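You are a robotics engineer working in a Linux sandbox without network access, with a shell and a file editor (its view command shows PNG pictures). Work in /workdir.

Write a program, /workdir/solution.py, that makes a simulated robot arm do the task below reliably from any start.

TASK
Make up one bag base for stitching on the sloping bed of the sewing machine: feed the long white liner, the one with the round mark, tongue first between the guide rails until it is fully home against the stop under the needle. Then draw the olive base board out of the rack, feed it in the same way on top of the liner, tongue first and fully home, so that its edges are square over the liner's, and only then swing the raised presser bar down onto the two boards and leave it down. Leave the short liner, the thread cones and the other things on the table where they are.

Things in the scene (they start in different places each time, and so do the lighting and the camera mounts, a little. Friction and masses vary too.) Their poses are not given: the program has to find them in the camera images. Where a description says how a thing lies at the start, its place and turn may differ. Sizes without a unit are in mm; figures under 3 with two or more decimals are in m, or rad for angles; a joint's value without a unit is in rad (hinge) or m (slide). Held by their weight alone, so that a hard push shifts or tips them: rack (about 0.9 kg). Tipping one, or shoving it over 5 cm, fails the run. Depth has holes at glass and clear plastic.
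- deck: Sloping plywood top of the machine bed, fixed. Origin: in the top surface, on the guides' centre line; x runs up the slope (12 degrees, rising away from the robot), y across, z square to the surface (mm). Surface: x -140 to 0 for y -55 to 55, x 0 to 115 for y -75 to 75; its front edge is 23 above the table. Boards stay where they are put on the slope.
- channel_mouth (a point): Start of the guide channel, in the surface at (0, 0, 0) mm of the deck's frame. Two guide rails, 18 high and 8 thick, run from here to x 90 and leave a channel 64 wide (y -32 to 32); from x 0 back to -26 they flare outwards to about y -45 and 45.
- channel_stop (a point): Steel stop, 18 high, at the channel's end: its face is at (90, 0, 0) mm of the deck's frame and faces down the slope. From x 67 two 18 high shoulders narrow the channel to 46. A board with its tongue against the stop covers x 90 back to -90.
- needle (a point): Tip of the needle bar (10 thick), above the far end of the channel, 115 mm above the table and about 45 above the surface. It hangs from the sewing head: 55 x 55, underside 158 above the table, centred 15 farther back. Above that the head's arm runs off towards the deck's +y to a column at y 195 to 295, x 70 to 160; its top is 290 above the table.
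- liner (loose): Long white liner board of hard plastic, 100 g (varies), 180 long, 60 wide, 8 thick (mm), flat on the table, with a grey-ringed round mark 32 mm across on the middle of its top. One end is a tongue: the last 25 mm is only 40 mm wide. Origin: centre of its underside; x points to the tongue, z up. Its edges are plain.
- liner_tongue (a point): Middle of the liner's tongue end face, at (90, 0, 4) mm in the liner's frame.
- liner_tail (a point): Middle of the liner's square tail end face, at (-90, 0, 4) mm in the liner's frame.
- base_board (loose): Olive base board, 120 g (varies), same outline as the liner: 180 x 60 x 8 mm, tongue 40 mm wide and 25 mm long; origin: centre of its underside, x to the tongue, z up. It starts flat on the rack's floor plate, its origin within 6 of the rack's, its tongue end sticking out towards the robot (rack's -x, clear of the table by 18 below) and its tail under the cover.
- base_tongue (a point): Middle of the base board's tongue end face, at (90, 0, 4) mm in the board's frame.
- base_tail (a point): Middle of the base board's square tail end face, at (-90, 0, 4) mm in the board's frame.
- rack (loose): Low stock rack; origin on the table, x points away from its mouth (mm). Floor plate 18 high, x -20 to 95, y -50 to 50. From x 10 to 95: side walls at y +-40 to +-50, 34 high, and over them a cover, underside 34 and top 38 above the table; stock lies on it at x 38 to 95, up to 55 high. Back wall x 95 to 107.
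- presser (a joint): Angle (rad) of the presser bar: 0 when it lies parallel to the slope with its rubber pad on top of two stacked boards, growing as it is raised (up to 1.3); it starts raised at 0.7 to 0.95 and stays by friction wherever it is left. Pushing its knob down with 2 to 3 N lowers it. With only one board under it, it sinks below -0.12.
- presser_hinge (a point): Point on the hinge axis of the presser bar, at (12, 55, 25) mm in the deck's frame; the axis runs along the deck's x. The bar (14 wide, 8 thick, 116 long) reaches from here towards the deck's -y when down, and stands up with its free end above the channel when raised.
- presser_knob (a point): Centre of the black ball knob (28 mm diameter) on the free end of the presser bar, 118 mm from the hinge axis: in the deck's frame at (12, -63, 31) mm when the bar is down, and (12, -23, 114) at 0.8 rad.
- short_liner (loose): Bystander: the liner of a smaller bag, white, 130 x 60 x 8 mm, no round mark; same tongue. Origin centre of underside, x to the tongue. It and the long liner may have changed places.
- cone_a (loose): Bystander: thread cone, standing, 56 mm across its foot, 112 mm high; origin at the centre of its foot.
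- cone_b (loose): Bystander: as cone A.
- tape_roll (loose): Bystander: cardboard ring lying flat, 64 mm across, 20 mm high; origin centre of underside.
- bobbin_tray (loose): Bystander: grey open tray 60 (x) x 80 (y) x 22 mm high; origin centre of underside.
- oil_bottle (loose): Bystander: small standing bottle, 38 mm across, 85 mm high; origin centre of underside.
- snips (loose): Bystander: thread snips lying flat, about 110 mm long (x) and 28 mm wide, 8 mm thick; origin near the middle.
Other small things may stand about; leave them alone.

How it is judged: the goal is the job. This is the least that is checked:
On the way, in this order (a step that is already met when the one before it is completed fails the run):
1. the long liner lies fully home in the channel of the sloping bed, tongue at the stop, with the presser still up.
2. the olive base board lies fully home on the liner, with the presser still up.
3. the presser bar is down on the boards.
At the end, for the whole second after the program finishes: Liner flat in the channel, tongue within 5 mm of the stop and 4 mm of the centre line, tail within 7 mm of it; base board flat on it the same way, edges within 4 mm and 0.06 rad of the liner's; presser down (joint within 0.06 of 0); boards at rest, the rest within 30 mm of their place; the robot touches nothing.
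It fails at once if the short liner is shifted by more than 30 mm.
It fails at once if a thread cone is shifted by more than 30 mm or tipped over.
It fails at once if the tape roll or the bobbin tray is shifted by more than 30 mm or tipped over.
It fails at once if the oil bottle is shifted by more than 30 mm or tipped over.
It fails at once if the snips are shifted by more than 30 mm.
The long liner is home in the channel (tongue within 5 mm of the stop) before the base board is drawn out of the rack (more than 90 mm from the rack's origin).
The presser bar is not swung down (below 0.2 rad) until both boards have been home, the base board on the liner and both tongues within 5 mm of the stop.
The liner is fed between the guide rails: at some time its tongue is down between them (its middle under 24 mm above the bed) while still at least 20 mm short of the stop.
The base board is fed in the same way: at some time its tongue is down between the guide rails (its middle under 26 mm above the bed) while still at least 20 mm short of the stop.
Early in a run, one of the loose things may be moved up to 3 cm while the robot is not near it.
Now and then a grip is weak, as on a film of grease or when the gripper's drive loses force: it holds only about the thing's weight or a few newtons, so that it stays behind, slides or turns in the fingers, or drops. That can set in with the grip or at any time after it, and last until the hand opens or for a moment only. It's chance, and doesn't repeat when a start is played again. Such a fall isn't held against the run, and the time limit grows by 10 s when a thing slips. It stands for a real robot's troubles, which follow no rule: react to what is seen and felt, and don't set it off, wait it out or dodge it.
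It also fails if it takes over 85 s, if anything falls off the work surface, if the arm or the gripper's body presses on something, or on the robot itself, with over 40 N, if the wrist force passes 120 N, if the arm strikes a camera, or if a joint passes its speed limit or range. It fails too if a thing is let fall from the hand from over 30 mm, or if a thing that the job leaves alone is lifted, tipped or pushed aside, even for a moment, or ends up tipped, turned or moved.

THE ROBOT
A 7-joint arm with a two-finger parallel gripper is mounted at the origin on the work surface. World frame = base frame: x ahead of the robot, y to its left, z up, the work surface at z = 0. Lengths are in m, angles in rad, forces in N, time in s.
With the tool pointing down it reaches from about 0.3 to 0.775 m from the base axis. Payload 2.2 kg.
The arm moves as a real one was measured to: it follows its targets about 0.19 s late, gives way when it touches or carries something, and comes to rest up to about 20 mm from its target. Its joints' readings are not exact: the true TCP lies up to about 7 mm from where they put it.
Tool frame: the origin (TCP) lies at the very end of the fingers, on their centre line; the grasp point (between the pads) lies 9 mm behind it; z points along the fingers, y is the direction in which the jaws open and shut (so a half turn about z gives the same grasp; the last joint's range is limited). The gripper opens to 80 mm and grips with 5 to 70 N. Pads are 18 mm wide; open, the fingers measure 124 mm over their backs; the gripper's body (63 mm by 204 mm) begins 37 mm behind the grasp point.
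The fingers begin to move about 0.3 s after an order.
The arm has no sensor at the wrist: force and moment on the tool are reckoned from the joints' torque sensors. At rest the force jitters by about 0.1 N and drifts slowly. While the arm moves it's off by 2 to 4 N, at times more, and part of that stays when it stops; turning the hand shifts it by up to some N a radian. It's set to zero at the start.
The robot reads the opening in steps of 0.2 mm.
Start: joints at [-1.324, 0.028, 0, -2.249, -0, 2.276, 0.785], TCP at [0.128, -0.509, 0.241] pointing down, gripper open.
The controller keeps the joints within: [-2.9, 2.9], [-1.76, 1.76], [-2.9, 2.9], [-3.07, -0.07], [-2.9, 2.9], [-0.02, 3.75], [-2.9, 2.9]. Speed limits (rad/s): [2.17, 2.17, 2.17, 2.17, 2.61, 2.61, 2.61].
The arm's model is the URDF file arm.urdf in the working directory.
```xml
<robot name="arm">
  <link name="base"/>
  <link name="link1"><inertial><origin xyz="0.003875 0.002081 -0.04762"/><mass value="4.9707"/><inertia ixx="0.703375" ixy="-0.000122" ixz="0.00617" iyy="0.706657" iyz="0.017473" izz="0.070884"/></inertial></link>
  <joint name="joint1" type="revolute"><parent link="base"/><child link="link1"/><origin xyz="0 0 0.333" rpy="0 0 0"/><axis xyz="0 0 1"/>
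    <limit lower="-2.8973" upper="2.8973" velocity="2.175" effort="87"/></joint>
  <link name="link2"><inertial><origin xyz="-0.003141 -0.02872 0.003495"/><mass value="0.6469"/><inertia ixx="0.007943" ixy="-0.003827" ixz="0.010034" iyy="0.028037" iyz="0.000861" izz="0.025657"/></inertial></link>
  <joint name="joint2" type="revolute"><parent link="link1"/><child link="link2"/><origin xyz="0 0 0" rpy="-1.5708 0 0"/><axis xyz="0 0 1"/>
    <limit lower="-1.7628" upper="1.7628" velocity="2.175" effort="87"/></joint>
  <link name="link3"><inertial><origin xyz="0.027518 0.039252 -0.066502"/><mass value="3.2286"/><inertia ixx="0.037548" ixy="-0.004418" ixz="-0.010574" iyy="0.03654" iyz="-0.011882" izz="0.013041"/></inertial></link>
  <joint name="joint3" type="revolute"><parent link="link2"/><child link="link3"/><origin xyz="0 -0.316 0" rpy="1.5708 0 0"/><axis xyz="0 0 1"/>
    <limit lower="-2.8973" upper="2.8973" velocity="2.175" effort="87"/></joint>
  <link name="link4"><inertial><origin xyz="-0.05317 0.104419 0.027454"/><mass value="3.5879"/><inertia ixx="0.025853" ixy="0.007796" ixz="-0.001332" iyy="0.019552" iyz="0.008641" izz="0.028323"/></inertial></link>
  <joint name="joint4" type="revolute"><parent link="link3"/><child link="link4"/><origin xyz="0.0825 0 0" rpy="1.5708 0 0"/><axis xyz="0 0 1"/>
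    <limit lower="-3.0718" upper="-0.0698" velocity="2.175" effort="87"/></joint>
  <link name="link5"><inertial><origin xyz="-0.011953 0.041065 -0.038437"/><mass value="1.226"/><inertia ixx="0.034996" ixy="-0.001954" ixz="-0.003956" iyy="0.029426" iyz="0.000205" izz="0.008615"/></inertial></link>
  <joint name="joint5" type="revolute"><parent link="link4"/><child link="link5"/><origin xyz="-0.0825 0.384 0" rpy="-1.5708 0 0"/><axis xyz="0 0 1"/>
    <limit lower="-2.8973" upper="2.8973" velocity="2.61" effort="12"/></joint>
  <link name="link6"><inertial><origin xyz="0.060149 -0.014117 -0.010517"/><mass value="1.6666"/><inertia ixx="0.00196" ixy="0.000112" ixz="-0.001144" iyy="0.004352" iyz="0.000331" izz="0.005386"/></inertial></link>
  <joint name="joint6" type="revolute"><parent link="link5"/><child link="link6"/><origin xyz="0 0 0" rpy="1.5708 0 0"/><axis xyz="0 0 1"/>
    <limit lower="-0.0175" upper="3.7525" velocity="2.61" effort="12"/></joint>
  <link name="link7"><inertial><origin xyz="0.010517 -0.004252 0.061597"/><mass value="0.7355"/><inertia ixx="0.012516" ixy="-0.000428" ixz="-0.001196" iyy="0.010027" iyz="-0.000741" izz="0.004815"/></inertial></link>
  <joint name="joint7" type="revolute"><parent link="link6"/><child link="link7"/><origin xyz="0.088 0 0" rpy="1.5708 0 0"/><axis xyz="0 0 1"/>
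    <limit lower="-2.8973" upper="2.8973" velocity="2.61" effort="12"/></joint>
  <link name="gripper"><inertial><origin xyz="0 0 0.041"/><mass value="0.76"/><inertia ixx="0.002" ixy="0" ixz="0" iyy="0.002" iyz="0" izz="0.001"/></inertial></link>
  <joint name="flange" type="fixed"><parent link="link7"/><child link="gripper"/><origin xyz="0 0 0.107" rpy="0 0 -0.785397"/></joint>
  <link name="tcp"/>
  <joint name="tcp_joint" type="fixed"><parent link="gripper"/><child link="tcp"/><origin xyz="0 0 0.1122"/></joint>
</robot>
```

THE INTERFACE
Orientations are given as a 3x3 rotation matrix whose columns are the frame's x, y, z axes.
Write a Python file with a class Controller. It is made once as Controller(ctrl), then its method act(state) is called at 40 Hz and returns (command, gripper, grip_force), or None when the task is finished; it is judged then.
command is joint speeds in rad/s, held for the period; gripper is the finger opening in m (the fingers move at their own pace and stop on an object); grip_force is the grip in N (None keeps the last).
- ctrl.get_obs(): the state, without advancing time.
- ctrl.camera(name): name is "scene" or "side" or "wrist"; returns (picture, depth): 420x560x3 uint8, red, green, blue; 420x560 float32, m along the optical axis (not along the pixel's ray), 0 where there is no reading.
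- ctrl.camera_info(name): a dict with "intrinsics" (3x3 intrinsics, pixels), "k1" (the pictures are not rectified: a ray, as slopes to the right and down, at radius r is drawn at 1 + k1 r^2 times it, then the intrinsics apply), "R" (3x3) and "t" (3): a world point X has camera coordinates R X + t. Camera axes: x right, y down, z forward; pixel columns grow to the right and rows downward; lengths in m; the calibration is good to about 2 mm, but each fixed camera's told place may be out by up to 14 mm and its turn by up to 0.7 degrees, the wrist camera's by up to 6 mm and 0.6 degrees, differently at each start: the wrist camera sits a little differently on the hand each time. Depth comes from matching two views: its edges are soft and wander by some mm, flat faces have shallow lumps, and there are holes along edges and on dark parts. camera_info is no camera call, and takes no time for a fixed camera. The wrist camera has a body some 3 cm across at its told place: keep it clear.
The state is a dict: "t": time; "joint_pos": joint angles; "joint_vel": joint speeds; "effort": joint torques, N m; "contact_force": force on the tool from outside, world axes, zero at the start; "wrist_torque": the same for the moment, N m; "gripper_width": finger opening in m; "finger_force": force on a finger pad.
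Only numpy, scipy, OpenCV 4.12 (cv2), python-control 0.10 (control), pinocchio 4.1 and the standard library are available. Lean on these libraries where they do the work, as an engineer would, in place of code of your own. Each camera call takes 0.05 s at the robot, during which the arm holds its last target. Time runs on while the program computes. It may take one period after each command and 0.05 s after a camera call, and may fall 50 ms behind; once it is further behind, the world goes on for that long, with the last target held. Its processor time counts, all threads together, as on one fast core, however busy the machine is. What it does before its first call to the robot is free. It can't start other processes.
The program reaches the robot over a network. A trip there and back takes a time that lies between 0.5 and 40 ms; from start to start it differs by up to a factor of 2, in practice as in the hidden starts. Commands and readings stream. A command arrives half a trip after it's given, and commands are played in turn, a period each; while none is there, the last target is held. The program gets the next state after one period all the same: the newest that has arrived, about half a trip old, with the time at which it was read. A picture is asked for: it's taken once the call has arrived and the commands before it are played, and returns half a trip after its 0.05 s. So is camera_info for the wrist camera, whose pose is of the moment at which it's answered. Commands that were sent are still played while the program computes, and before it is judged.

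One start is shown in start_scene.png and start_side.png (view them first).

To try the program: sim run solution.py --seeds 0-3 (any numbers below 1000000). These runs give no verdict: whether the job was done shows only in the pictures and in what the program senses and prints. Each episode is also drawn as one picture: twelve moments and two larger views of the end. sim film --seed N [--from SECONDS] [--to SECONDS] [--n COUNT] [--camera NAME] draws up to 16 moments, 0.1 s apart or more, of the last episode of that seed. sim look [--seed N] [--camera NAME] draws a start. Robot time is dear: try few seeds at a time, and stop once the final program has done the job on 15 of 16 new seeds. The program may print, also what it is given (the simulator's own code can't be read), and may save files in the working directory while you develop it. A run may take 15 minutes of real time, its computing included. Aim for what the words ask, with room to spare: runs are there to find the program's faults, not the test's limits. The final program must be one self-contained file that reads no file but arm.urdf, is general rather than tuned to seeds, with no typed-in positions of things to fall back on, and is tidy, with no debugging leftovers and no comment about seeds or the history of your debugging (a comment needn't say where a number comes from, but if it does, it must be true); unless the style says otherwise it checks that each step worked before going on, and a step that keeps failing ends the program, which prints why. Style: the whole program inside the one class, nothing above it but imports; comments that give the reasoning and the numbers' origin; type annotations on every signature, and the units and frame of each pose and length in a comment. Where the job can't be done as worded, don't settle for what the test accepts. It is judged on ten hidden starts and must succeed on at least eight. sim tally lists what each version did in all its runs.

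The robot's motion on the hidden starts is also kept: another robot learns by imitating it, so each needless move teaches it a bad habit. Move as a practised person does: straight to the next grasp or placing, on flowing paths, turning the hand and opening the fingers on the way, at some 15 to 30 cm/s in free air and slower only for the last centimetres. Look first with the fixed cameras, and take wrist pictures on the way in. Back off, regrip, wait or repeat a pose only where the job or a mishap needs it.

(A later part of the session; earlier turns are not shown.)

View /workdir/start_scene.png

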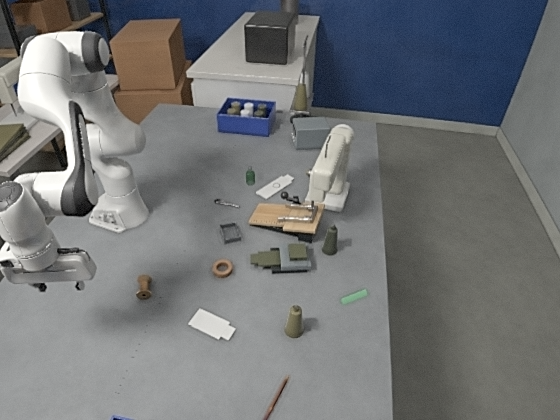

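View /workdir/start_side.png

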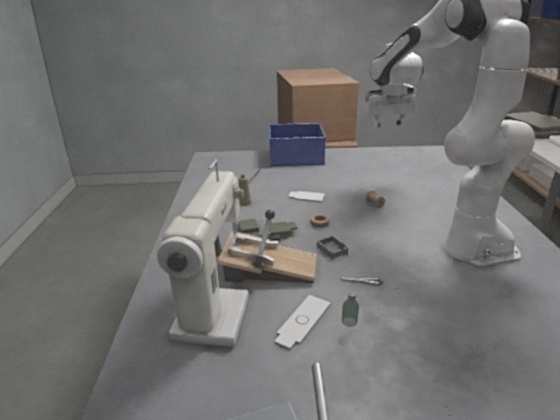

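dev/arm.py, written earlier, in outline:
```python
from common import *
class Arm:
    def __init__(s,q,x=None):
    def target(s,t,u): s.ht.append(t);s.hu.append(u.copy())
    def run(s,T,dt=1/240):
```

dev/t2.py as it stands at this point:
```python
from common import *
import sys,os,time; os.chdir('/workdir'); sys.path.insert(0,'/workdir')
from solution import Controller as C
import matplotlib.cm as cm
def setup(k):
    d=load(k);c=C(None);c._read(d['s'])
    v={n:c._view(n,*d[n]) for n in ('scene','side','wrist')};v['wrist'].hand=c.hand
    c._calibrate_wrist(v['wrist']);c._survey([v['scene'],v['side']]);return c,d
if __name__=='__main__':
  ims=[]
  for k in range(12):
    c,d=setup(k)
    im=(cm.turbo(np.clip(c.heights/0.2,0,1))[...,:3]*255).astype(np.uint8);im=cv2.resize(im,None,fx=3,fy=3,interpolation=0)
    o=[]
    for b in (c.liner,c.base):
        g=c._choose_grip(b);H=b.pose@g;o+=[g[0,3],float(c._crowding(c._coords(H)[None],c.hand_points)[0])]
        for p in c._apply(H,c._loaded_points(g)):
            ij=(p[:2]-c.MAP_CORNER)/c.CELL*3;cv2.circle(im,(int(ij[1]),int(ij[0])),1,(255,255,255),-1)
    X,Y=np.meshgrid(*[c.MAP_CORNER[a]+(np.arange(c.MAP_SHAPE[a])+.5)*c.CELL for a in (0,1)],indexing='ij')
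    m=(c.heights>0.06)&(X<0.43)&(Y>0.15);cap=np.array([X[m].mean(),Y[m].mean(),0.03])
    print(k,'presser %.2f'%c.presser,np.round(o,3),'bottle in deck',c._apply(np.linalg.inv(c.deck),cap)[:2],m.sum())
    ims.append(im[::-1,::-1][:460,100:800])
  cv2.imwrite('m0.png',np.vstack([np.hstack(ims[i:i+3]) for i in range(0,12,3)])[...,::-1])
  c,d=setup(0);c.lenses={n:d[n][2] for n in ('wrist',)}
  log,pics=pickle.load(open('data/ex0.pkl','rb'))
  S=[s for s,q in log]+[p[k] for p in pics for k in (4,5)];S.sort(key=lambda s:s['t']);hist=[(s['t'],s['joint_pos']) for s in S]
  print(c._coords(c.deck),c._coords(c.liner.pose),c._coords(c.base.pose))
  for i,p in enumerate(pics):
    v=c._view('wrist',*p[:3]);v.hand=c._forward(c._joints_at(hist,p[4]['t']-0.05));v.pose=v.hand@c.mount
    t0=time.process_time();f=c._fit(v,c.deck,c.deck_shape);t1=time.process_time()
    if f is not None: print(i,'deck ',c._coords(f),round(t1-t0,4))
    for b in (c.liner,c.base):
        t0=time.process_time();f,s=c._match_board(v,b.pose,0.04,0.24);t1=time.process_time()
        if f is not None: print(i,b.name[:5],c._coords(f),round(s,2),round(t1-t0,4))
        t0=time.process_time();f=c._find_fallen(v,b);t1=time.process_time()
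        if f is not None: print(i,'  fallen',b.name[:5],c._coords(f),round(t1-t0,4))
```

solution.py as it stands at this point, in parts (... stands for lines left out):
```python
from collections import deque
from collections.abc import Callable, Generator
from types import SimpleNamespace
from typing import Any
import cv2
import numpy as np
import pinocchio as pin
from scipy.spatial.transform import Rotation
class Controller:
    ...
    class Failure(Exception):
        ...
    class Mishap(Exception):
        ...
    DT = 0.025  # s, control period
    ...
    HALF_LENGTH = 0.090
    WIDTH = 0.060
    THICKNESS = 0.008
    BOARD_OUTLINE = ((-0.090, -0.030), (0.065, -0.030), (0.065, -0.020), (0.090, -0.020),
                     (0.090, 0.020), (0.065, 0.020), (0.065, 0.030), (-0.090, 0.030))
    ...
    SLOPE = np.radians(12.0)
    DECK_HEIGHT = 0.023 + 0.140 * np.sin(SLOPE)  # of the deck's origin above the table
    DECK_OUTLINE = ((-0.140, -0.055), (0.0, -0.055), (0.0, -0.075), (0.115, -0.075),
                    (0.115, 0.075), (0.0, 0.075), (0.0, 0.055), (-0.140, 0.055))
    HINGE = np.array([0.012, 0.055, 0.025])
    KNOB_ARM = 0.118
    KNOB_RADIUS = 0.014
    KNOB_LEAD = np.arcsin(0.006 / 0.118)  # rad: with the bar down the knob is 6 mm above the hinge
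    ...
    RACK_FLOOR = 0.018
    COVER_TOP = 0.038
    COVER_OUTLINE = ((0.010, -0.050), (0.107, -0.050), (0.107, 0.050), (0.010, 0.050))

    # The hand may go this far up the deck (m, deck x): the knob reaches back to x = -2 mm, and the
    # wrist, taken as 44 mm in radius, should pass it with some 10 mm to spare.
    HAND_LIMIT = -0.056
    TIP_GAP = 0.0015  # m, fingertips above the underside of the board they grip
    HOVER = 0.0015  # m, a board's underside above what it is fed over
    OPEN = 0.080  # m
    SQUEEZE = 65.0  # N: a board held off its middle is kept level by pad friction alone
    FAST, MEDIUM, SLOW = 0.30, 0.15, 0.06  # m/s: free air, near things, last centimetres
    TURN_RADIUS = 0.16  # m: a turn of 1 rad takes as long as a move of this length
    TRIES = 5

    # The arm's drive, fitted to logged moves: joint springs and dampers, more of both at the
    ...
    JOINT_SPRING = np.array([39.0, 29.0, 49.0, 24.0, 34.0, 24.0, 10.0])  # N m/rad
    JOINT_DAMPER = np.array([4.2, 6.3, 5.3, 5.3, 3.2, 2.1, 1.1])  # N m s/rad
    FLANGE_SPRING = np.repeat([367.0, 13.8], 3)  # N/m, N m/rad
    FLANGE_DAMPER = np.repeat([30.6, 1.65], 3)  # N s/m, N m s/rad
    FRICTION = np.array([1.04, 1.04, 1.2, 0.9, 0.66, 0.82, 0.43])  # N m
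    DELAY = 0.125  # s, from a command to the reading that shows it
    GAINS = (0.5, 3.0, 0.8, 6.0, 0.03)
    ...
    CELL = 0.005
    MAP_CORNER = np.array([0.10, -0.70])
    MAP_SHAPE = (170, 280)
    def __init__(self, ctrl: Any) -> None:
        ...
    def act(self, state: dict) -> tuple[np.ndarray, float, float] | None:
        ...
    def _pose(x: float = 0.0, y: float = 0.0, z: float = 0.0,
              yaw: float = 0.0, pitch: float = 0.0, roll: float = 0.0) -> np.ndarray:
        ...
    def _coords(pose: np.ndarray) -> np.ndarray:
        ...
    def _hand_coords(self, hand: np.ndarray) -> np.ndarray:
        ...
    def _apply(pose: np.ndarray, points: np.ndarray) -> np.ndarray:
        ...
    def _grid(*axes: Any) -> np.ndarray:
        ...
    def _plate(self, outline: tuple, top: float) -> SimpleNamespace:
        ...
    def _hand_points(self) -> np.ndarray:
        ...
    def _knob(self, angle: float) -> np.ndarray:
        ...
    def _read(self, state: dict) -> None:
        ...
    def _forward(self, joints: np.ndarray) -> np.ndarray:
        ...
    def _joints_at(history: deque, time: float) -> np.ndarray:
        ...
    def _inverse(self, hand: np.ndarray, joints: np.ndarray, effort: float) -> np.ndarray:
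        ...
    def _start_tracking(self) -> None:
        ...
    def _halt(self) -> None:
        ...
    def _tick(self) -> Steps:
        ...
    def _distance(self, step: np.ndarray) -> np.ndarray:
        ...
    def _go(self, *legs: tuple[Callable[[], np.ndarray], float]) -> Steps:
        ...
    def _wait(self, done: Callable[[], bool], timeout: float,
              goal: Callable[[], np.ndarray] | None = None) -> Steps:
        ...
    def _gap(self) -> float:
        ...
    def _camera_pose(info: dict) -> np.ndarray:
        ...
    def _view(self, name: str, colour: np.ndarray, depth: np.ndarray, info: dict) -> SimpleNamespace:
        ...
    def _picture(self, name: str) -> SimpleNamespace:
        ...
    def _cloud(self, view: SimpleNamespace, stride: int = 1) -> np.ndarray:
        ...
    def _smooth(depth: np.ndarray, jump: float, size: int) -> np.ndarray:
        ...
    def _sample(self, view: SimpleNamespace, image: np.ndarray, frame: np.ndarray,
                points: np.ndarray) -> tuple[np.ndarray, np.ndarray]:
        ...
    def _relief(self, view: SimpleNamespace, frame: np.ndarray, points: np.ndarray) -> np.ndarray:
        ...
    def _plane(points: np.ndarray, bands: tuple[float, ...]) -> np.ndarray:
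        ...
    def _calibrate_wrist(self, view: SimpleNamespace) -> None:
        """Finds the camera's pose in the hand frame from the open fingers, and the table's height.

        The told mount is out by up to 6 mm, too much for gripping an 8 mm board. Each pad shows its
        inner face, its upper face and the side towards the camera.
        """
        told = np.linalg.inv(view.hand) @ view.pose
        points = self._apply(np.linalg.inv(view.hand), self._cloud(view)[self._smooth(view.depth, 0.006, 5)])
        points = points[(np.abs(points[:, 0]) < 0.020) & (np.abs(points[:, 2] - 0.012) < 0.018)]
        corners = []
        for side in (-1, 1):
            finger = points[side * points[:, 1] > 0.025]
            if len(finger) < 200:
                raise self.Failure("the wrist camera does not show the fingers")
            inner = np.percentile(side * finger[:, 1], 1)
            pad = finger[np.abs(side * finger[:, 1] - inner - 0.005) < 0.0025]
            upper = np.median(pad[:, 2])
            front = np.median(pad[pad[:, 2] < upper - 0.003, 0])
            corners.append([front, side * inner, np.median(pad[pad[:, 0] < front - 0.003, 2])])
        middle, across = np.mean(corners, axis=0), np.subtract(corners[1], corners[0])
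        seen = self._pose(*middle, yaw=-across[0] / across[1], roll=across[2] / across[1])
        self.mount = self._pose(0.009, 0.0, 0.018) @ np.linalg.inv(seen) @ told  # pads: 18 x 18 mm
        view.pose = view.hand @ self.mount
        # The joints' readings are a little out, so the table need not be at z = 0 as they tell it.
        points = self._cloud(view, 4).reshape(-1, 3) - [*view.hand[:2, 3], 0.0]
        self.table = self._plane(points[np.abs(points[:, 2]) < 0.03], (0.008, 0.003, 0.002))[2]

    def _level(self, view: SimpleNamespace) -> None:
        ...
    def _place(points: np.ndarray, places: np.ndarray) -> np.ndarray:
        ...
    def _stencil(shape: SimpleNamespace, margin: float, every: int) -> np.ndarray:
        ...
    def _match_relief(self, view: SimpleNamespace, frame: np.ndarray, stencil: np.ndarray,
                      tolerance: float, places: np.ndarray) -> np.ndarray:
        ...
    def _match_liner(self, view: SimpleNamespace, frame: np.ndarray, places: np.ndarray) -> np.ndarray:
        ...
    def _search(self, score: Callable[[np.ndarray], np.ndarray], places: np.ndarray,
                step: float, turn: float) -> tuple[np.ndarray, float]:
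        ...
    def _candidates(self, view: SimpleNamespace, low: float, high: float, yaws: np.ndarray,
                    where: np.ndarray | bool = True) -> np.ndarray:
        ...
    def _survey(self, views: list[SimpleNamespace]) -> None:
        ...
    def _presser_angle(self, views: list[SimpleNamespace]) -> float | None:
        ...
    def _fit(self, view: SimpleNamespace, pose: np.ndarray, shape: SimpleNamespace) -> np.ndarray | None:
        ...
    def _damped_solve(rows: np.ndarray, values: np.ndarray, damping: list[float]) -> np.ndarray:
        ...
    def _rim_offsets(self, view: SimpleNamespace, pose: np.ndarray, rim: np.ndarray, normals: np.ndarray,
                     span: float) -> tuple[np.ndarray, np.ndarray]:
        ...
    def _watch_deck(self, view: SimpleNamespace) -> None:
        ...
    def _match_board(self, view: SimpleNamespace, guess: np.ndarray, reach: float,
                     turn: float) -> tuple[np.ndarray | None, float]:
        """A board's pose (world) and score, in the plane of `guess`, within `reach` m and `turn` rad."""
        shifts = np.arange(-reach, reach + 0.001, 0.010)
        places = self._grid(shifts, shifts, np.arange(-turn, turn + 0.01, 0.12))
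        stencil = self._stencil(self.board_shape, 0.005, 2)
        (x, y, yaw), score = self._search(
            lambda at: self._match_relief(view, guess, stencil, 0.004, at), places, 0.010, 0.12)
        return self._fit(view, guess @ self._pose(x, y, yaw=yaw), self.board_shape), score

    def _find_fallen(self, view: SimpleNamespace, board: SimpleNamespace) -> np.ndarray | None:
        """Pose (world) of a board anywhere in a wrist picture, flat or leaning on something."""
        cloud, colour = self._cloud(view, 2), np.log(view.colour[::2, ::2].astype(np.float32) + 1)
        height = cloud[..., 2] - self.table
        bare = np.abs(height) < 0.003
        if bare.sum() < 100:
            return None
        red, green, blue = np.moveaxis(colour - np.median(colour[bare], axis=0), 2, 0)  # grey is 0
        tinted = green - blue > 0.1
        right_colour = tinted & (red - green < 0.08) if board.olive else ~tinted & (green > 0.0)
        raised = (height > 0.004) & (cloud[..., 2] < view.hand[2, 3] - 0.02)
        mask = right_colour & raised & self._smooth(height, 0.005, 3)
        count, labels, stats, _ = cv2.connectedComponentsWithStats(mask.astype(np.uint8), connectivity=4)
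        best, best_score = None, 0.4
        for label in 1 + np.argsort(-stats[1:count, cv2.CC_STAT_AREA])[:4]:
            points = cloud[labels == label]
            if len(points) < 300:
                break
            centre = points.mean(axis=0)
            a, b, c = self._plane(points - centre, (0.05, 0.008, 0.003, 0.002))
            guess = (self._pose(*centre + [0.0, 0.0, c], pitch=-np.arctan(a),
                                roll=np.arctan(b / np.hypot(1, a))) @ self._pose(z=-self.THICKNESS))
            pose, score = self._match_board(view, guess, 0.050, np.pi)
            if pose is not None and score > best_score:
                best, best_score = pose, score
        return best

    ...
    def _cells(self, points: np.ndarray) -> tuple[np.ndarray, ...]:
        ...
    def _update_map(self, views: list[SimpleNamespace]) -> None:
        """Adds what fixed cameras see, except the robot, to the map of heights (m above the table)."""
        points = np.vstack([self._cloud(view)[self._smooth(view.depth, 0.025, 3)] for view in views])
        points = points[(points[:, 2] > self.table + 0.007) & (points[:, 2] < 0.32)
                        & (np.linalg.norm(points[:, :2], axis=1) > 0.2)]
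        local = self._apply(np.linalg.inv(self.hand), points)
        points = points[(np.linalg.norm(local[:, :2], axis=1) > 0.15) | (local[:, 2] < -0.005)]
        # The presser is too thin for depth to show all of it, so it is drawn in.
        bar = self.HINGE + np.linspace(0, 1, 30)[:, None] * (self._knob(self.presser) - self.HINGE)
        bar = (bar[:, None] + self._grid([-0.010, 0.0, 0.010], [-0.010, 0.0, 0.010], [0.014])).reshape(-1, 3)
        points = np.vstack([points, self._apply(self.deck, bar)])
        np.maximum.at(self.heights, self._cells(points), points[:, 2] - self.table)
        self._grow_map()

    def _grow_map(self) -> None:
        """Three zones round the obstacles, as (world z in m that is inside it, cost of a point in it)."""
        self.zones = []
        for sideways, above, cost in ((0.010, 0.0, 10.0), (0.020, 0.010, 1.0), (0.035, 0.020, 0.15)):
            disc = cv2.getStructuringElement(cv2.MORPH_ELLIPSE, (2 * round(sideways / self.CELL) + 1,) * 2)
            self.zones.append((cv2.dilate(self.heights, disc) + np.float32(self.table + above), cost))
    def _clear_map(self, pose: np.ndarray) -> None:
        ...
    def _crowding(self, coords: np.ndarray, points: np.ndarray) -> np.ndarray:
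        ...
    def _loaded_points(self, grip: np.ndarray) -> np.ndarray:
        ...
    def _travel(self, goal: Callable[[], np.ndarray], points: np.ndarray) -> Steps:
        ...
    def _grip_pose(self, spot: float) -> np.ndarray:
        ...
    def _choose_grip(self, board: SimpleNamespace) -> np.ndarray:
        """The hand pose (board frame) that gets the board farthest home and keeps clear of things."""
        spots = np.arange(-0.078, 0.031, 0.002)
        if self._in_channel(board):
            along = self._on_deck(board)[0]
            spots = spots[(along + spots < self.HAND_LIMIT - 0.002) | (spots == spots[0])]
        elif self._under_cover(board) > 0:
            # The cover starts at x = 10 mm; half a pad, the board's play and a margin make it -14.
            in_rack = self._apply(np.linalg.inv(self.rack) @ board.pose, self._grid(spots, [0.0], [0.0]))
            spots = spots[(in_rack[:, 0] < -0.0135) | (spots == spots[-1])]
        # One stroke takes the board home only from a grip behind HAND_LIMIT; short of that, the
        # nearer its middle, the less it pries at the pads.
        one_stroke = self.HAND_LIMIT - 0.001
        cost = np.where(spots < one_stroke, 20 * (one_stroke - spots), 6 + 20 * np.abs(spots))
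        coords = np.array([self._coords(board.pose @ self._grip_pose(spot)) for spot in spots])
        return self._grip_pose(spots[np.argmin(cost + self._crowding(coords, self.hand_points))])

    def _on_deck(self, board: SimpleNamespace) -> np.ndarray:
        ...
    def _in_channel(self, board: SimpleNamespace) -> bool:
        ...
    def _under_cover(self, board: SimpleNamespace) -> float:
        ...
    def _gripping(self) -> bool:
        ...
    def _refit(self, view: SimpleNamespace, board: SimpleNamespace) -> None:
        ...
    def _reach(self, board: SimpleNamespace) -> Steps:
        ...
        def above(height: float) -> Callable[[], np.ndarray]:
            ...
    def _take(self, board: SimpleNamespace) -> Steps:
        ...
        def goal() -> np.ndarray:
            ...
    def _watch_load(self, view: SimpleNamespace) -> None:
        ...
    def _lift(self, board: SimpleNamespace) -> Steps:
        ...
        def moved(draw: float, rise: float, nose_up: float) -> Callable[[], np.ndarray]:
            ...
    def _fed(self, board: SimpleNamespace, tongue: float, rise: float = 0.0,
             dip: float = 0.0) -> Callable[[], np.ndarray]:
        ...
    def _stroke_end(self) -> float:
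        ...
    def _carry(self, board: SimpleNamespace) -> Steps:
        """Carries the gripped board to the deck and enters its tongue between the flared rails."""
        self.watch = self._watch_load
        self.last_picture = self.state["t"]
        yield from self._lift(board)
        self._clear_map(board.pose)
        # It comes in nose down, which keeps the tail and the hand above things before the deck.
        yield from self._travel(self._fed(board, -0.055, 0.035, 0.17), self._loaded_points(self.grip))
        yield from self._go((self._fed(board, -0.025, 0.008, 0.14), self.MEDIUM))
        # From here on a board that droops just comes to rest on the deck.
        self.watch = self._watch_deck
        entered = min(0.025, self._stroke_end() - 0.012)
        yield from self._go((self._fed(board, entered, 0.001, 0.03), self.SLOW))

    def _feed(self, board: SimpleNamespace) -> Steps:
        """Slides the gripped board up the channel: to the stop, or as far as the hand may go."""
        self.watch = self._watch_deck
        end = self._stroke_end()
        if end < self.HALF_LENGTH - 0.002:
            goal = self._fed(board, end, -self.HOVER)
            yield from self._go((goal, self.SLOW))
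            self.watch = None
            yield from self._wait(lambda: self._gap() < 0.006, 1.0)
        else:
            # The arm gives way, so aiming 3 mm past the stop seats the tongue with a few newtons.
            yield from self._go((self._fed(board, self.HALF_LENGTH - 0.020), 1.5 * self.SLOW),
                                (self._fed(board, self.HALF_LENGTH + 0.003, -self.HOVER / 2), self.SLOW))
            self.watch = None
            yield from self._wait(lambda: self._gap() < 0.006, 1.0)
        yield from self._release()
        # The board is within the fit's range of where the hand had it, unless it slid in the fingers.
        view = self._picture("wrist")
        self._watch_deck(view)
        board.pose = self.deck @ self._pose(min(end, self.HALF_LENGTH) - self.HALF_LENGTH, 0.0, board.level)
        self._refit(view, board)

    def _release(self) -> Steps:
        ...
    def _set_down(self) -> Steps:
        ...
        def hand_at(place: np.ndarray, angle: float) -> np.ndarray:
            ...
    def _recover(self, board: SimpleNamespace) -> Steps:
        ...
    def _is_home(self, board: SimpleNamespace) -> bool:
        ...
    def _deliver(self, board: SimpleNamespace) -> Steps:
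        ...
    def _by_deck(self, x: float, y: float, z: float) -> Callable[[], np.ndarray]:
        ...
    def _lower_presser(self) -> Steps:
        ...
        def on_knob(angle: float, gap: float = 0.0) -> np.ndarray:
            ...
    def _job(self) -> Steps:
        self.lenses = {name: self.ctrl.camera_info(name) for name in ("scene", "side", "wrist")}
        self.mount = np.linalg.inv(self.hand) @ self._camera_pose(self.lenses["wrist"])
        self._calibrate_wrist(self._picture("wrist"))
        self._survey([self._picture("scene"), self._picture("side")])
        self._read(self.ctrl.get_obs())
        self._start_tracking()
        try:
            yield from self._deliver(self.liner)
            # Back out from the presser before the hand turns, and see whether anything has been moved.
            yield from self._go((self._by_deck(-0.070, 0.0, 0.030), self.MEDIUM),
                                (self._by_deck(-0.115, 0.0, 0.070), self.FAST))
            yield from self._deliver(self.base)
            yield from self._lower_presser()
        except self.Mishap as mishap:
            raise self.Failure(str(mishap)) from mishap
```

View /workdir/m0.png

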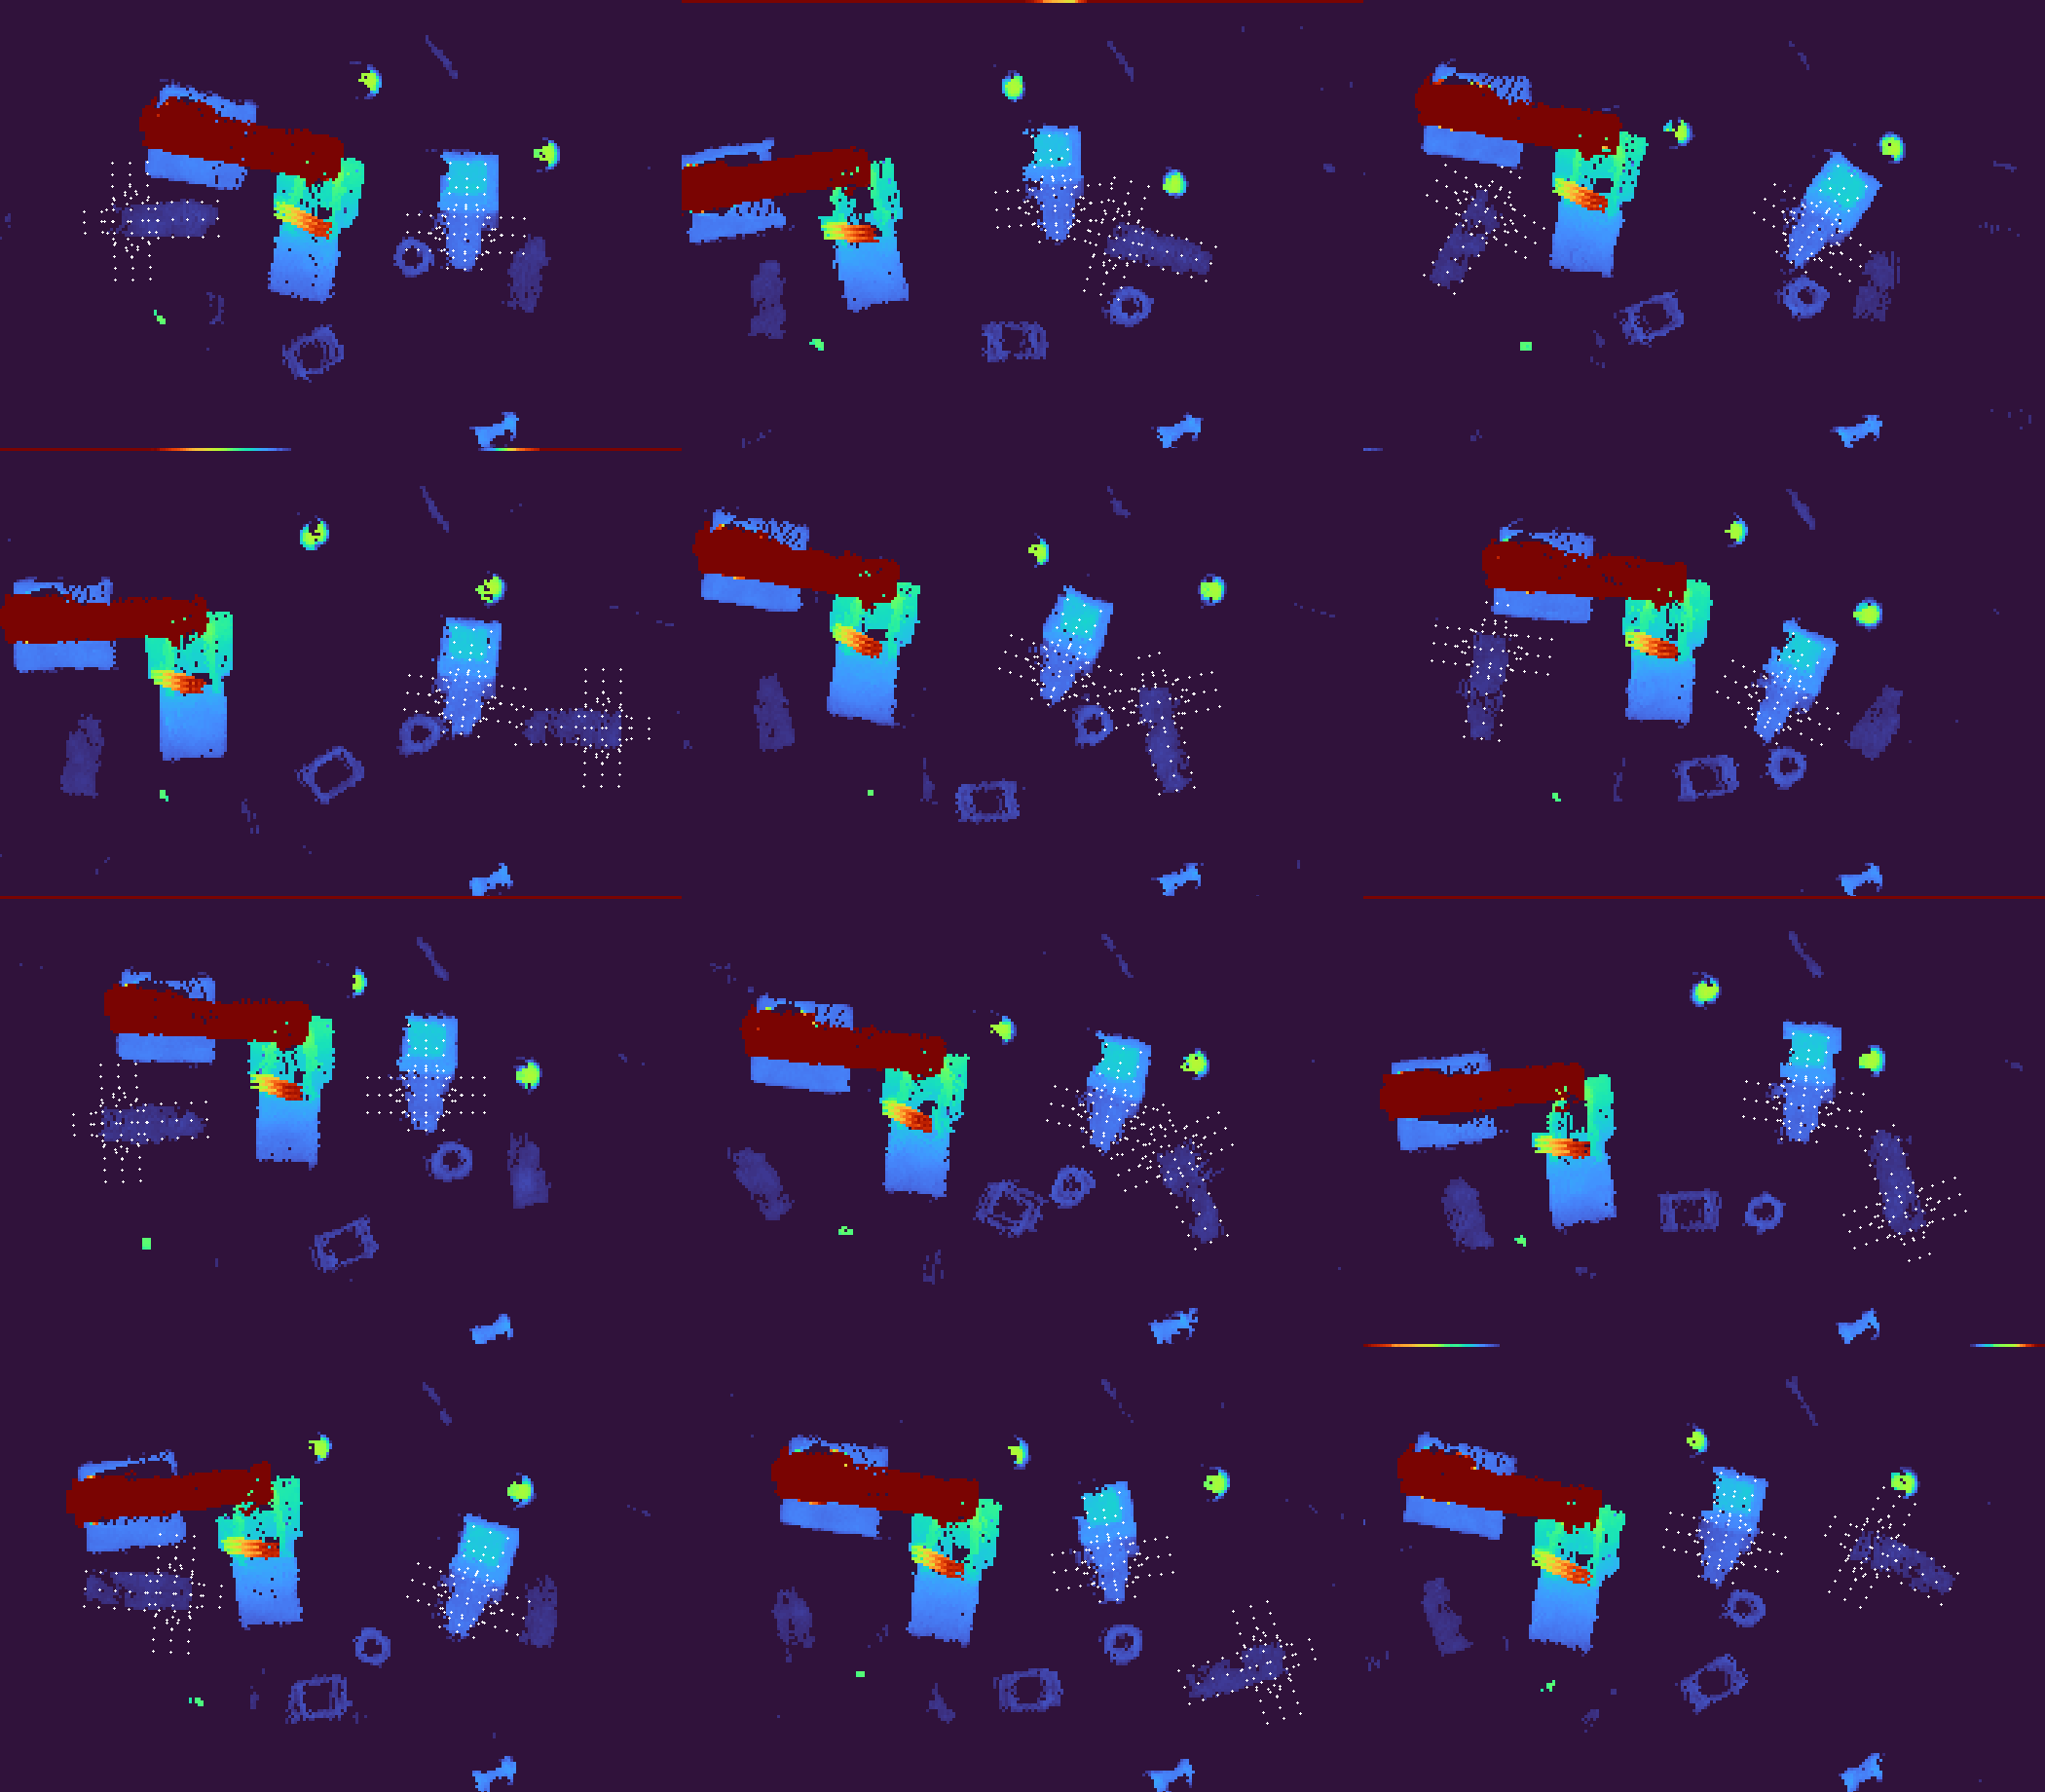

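```bash
cd /workdir; python3 - <<'E'
s=open('solution.py').read()
def rep(a,b):
    global s
    assert s.count(a)==1,(s.count(a),a)
    s=s.replace(a,b)
rep('''        middle, across = np.mean(corners, axis=0), np.subtract(corners[1], corners[0])
        seen = self._pose(*middle, yaw=-across[0] / across[1], roll=across[2] / across[1])
        self.mount = self._pose(0.009, 0.0, 0.018) @ np.linalg.inv(seen) @ told  # pads: 18 x 18 mm
''','''        self.mount[:3, 3] += [0.009, 0.0, 0.018] - np.mean(corners, axis=0)  # the pads are 18 mm square
''')
rep("        told = np.linalg.inv(view.hand) @ view.pose\n","")
rep('''        return self._fit(view, guess @ self._pose(x, y, yaw=yaw), self.board_shape), score
''','''        pose = self._fit(view, guess @ self._pose(x, y, yaw=yaw), self.board_shape)
        # Where the short liner is taken for a board, the camera sees through a quarter of its face.
        if pose is None or np.mean(self._relief(view, pose, self.board_shape.face) < -0.004) > 0.1:
            return None, 0.0
        return pose, score
''')
rep('''        """A board's pose (world) and score, in the plane of `guess`, within `reach` m and `turn` rad."""''',
'''        """A board's pose (world) and score, in the plane of `guess`, within `reach` m and `turn` rad.

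        Where its ends are hidden, the heading nearer that of `guess` wins.
        """''')
rep("lambda at: self._match_relief(view, guess, stencil, 0.004, at), places, 0.010, 0.12)",
    "lambda at: self._match_relief(view, guess, stencil, 0.004, at) + 0.01 * np.cos(at[:, 2]),\n            places, 0.010, 0.12)")
rep('''            guess = (self._pose(*centre + [0.0, 0.0, c], pitch=-np.arctan(a),
                                roll=np.arctan(b / np.hypot(1, a))) @ self._pose(z=-self.THICKNESS))
''','''            guess = (self._pose(*centre + [0.0, 0.0, c], pitch=-np.arctan(a), roll=np.arctan(b / np.hypot(1, a)))
                     @ self._pose(z=-self.THICKNESS, yaw=self._coords(board.pose)[3]))
''')
rep("best, best_score = None, 0.4","best, best_score = None, 0.25")
rep('''        points = points[(points[:, 2] > self.table + 0.007) & (points[:, 2] < 0.32)
                        & (np.linalg.norm(points[:, :2], axis=1) > 0.2)]
''','''        reach = np.linalg.norm(points[:, :2], axis=1)
        points = points[(points[:, 2] > self.table + 0.007) & (points[:, 2] < 0.32)
                        & (0.2 < reach) & (reach < 0.93)]
''')
rep('''points[:, 2] - self.table)
        self._grow_map()
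''','''points[:, 2] - self.table)
        # Of the clear oil bottle only the cap shows: a small, high island. Draw in its 38 mm body.
        _, _, stats, centres = cv2.connectedComponentsWithStats((self.heights > 0.060).astype(np.uint8))
        for column, row in np.rint(centres[stats[:, cv2.CC_STAT_AREA] < 30]).astype(int):
            for radius, height in ((0.019, 0.070), (0.011, 0.085)):
                disc = cv2.circle(np.zeros_like(self.heights), (column, row), round(radius / self.CELL), height, -1)
                self.heights = np.maximum(self.heights, disc)
        self._grow_map()
''')
rep("spots = np.arange(-0.078, 0.031, 0.002)","spots = np.arange(-0.078, 0.023, 0.002)")
rep('''        if self._in_channel(board):
            along =''','''        points = self.hand_points
        if self._in_channel(board):
            points = points[points[:, 2] > 0.040]  # the map is too coarse for fingers near the rails
            along =''')
rep('''            # The cover starts at''','''            points = points[points[:, 2] > 0.040]
            # The cover starts at''')
rep("cost + self._crowding(coords, self.hand_points)","cost + self._crowding(coords, points)")
rep('''        yield from self._travel(self._fed(board, -0.055, 0.035, 0.17), self._loaded_points(self.grip))
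        yield from self._go((self._fed(board, -0.025, 0.008, 0.14), self.MEDIUM))
''','''        yield from self._travel(self._fed(board, -0.050, 0.035, self.DIP), self._loaded_points(self.grip))
        yield from self._go((self._fed(board, -0.022, 0.008, self.DIP), self.MEDIUM))
''')
rep('''        entered = min(0.025, self._stroke_end() - 0.012)
        yield from self._go((self._fed(board, entered, 0.001, 0.03), self.SLOW))
''','''        entered = min(0.035, self._stroke_end() - 0.025)
        yield from self._go((self._fed(board, entered, 0.002, self.DIP), self.SLOW))
''')
rep("self.HALF_LENGTH - 0.020), 1.5","self.HALF_LENGTH - 0.012), 1.5")
rep("    OPEN = 0.080","    DIP = 0.16  # rad, nose down against the deck as a board enters\n    OPEN = 0.080")
open('solution.py','w').write(s)
E
cd dev; sed -i "s/v\['wrist'\].hand=c.hand/v['wrist'].hand=c.hand;c.mount=np.linalg.inv(c.hand)@v['wrist'].pose/" t2.py
cat > mock.py <<'E'
# rehearsal of the whole job on the stand-in arm, with perception stubbed out
from t2 import *
from arm import Arm
import copy
from types import SimpleNamespace
XA=np.load('/workdir/dev/x.npy')
def cached(k):
    fn=f'/workdir/data/surv{k}.pkl'
    if not os.path.exists(fn):
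        c,d=setup(k);pickle.dump(({a:getattr(c,a) for a in 'deck rack liner base presser heights zones table mount scene_pose'.split()},d['s']),open(fn,'wb'))
    return pickle.load(open(fn,'rb'))
class M(C):
    def _picture(s,name):
        s.t+=0.075;s.arm.target(s.t+0.012-0.025+1e-4,s.sent);s._read(s.obs());s.last_picture=s.t;s.pics.append(s.t)
        return SimpleNamespace(hand=s.hand)
    def _fit(s,v,p,sh): return p
    def _match_board(s,v,g,*a): return g,1
    def _presser_angle(s,v): return 0
    def _refresh_map(s): pass
    def obs(s):
        s.arm.run(s.t-0.008,1/120)
        w=[w for t,w in s.orders if t<s.t-0.3][-1];w=max(w,0.06)
        s.w+=np.clip(w-s.w,-0.0025,0.0025)
        return dict(t=s.t,joint_pos=s.arm.q.copy(),joint_vel=s.arm.v.copy(),contact_force=np.zeros(3),gripper_width=s.w,finger_force=60*(s.w<0.0601))
    def _job(s):
        s._start_tracking()
        yield from s._work()
def run(k,heading=None,gains=None,fs=1.0,attrs={}):
    a,s0=cached(k);c=M(None);c.__dict__.update(a);c.__dict__.update(attrs)
    if gains is not None:c.GAINS=gains
    if heading is not None: c.liner.pose=c._pose(*c.liner.pose[:3,3],heading)
    x=XA.copy();x[8:15]*=fs;x[0]-=0.012
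    c.arm=Arm(s0['joint_pos'],x);c.t=0;c.orders=[(-1,0.08)];c.w=0.08;c.pics=[];L=[]
    while c.t<80:
        r=c.act(c.obs())
        if r is None:break
        c.orders.append((c.t,r[1]));c.arm.target(c.t+0.012,c.sent)
        ref=c._forward(c._joints_at(c.plan,c.t-c.DELAY))
        L.append(np.r_[c.t,c.arm.q,c.arm.v,c._coords(c.hand),c.hand[:3,3]-ref[:3,3],pin.log3(c.hand[:3,:3]@ref[:3,:3].T),r[1],c.held is not None,r[0]]);c.t+=0.025
    return c,np.array(L)
def plot(c,L):
    fig,a=plt.subplots(6,1,figsize=(20,16));t=L[:,0]
    a[0].plot(t,L[:,1:8]);a[1].plot(t,L[:,8:15]);a[2].plot(t,L[:,15:18]);a[2].plot(t,L[:,27]);a[3].plot(t[1:],np.linalg.norm(np.diff(L[:,15:18],axis=0),axis=1)/np.diff(t));a[3].plot(c.pics,np.zeros(len(c.pics)),'r.')
    a[4].plot(t,L[:,21:24]*1e3);a[4].set_ylim(-8,8);a[5].plot(t,L[:,24:27]);a[5].set_ylim(-.04,.04);a[0].legend(range(1,8))
    for x in a:x.grid()
    plt.tight_layout();plt.savefig('/workdir/m1.png',dpi=90)
if __name__=='__main__':
    c,L=run(int(sys.argv[1]));plot(c,L)
E
cd ..; python3 - <<'E'
s=open('solution.py').read()
s=s.replace('''        self._start_tracking()
        try:
''','''        self._start_tracking()
        yield from self._work()

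    def _work(self) -> Steps:
        try:
''')
open('solution.py','w').write(s)
E
cd dev; time OMP_NUM_THREADS=1 python3 mock.py 0
```

View /workdir/m1.png

```text
Stopped after 30.0 s: the presser bar does not stay down on the boards.

real	0m10.120s
user	0m8.694s
sys	0m0.641s
```

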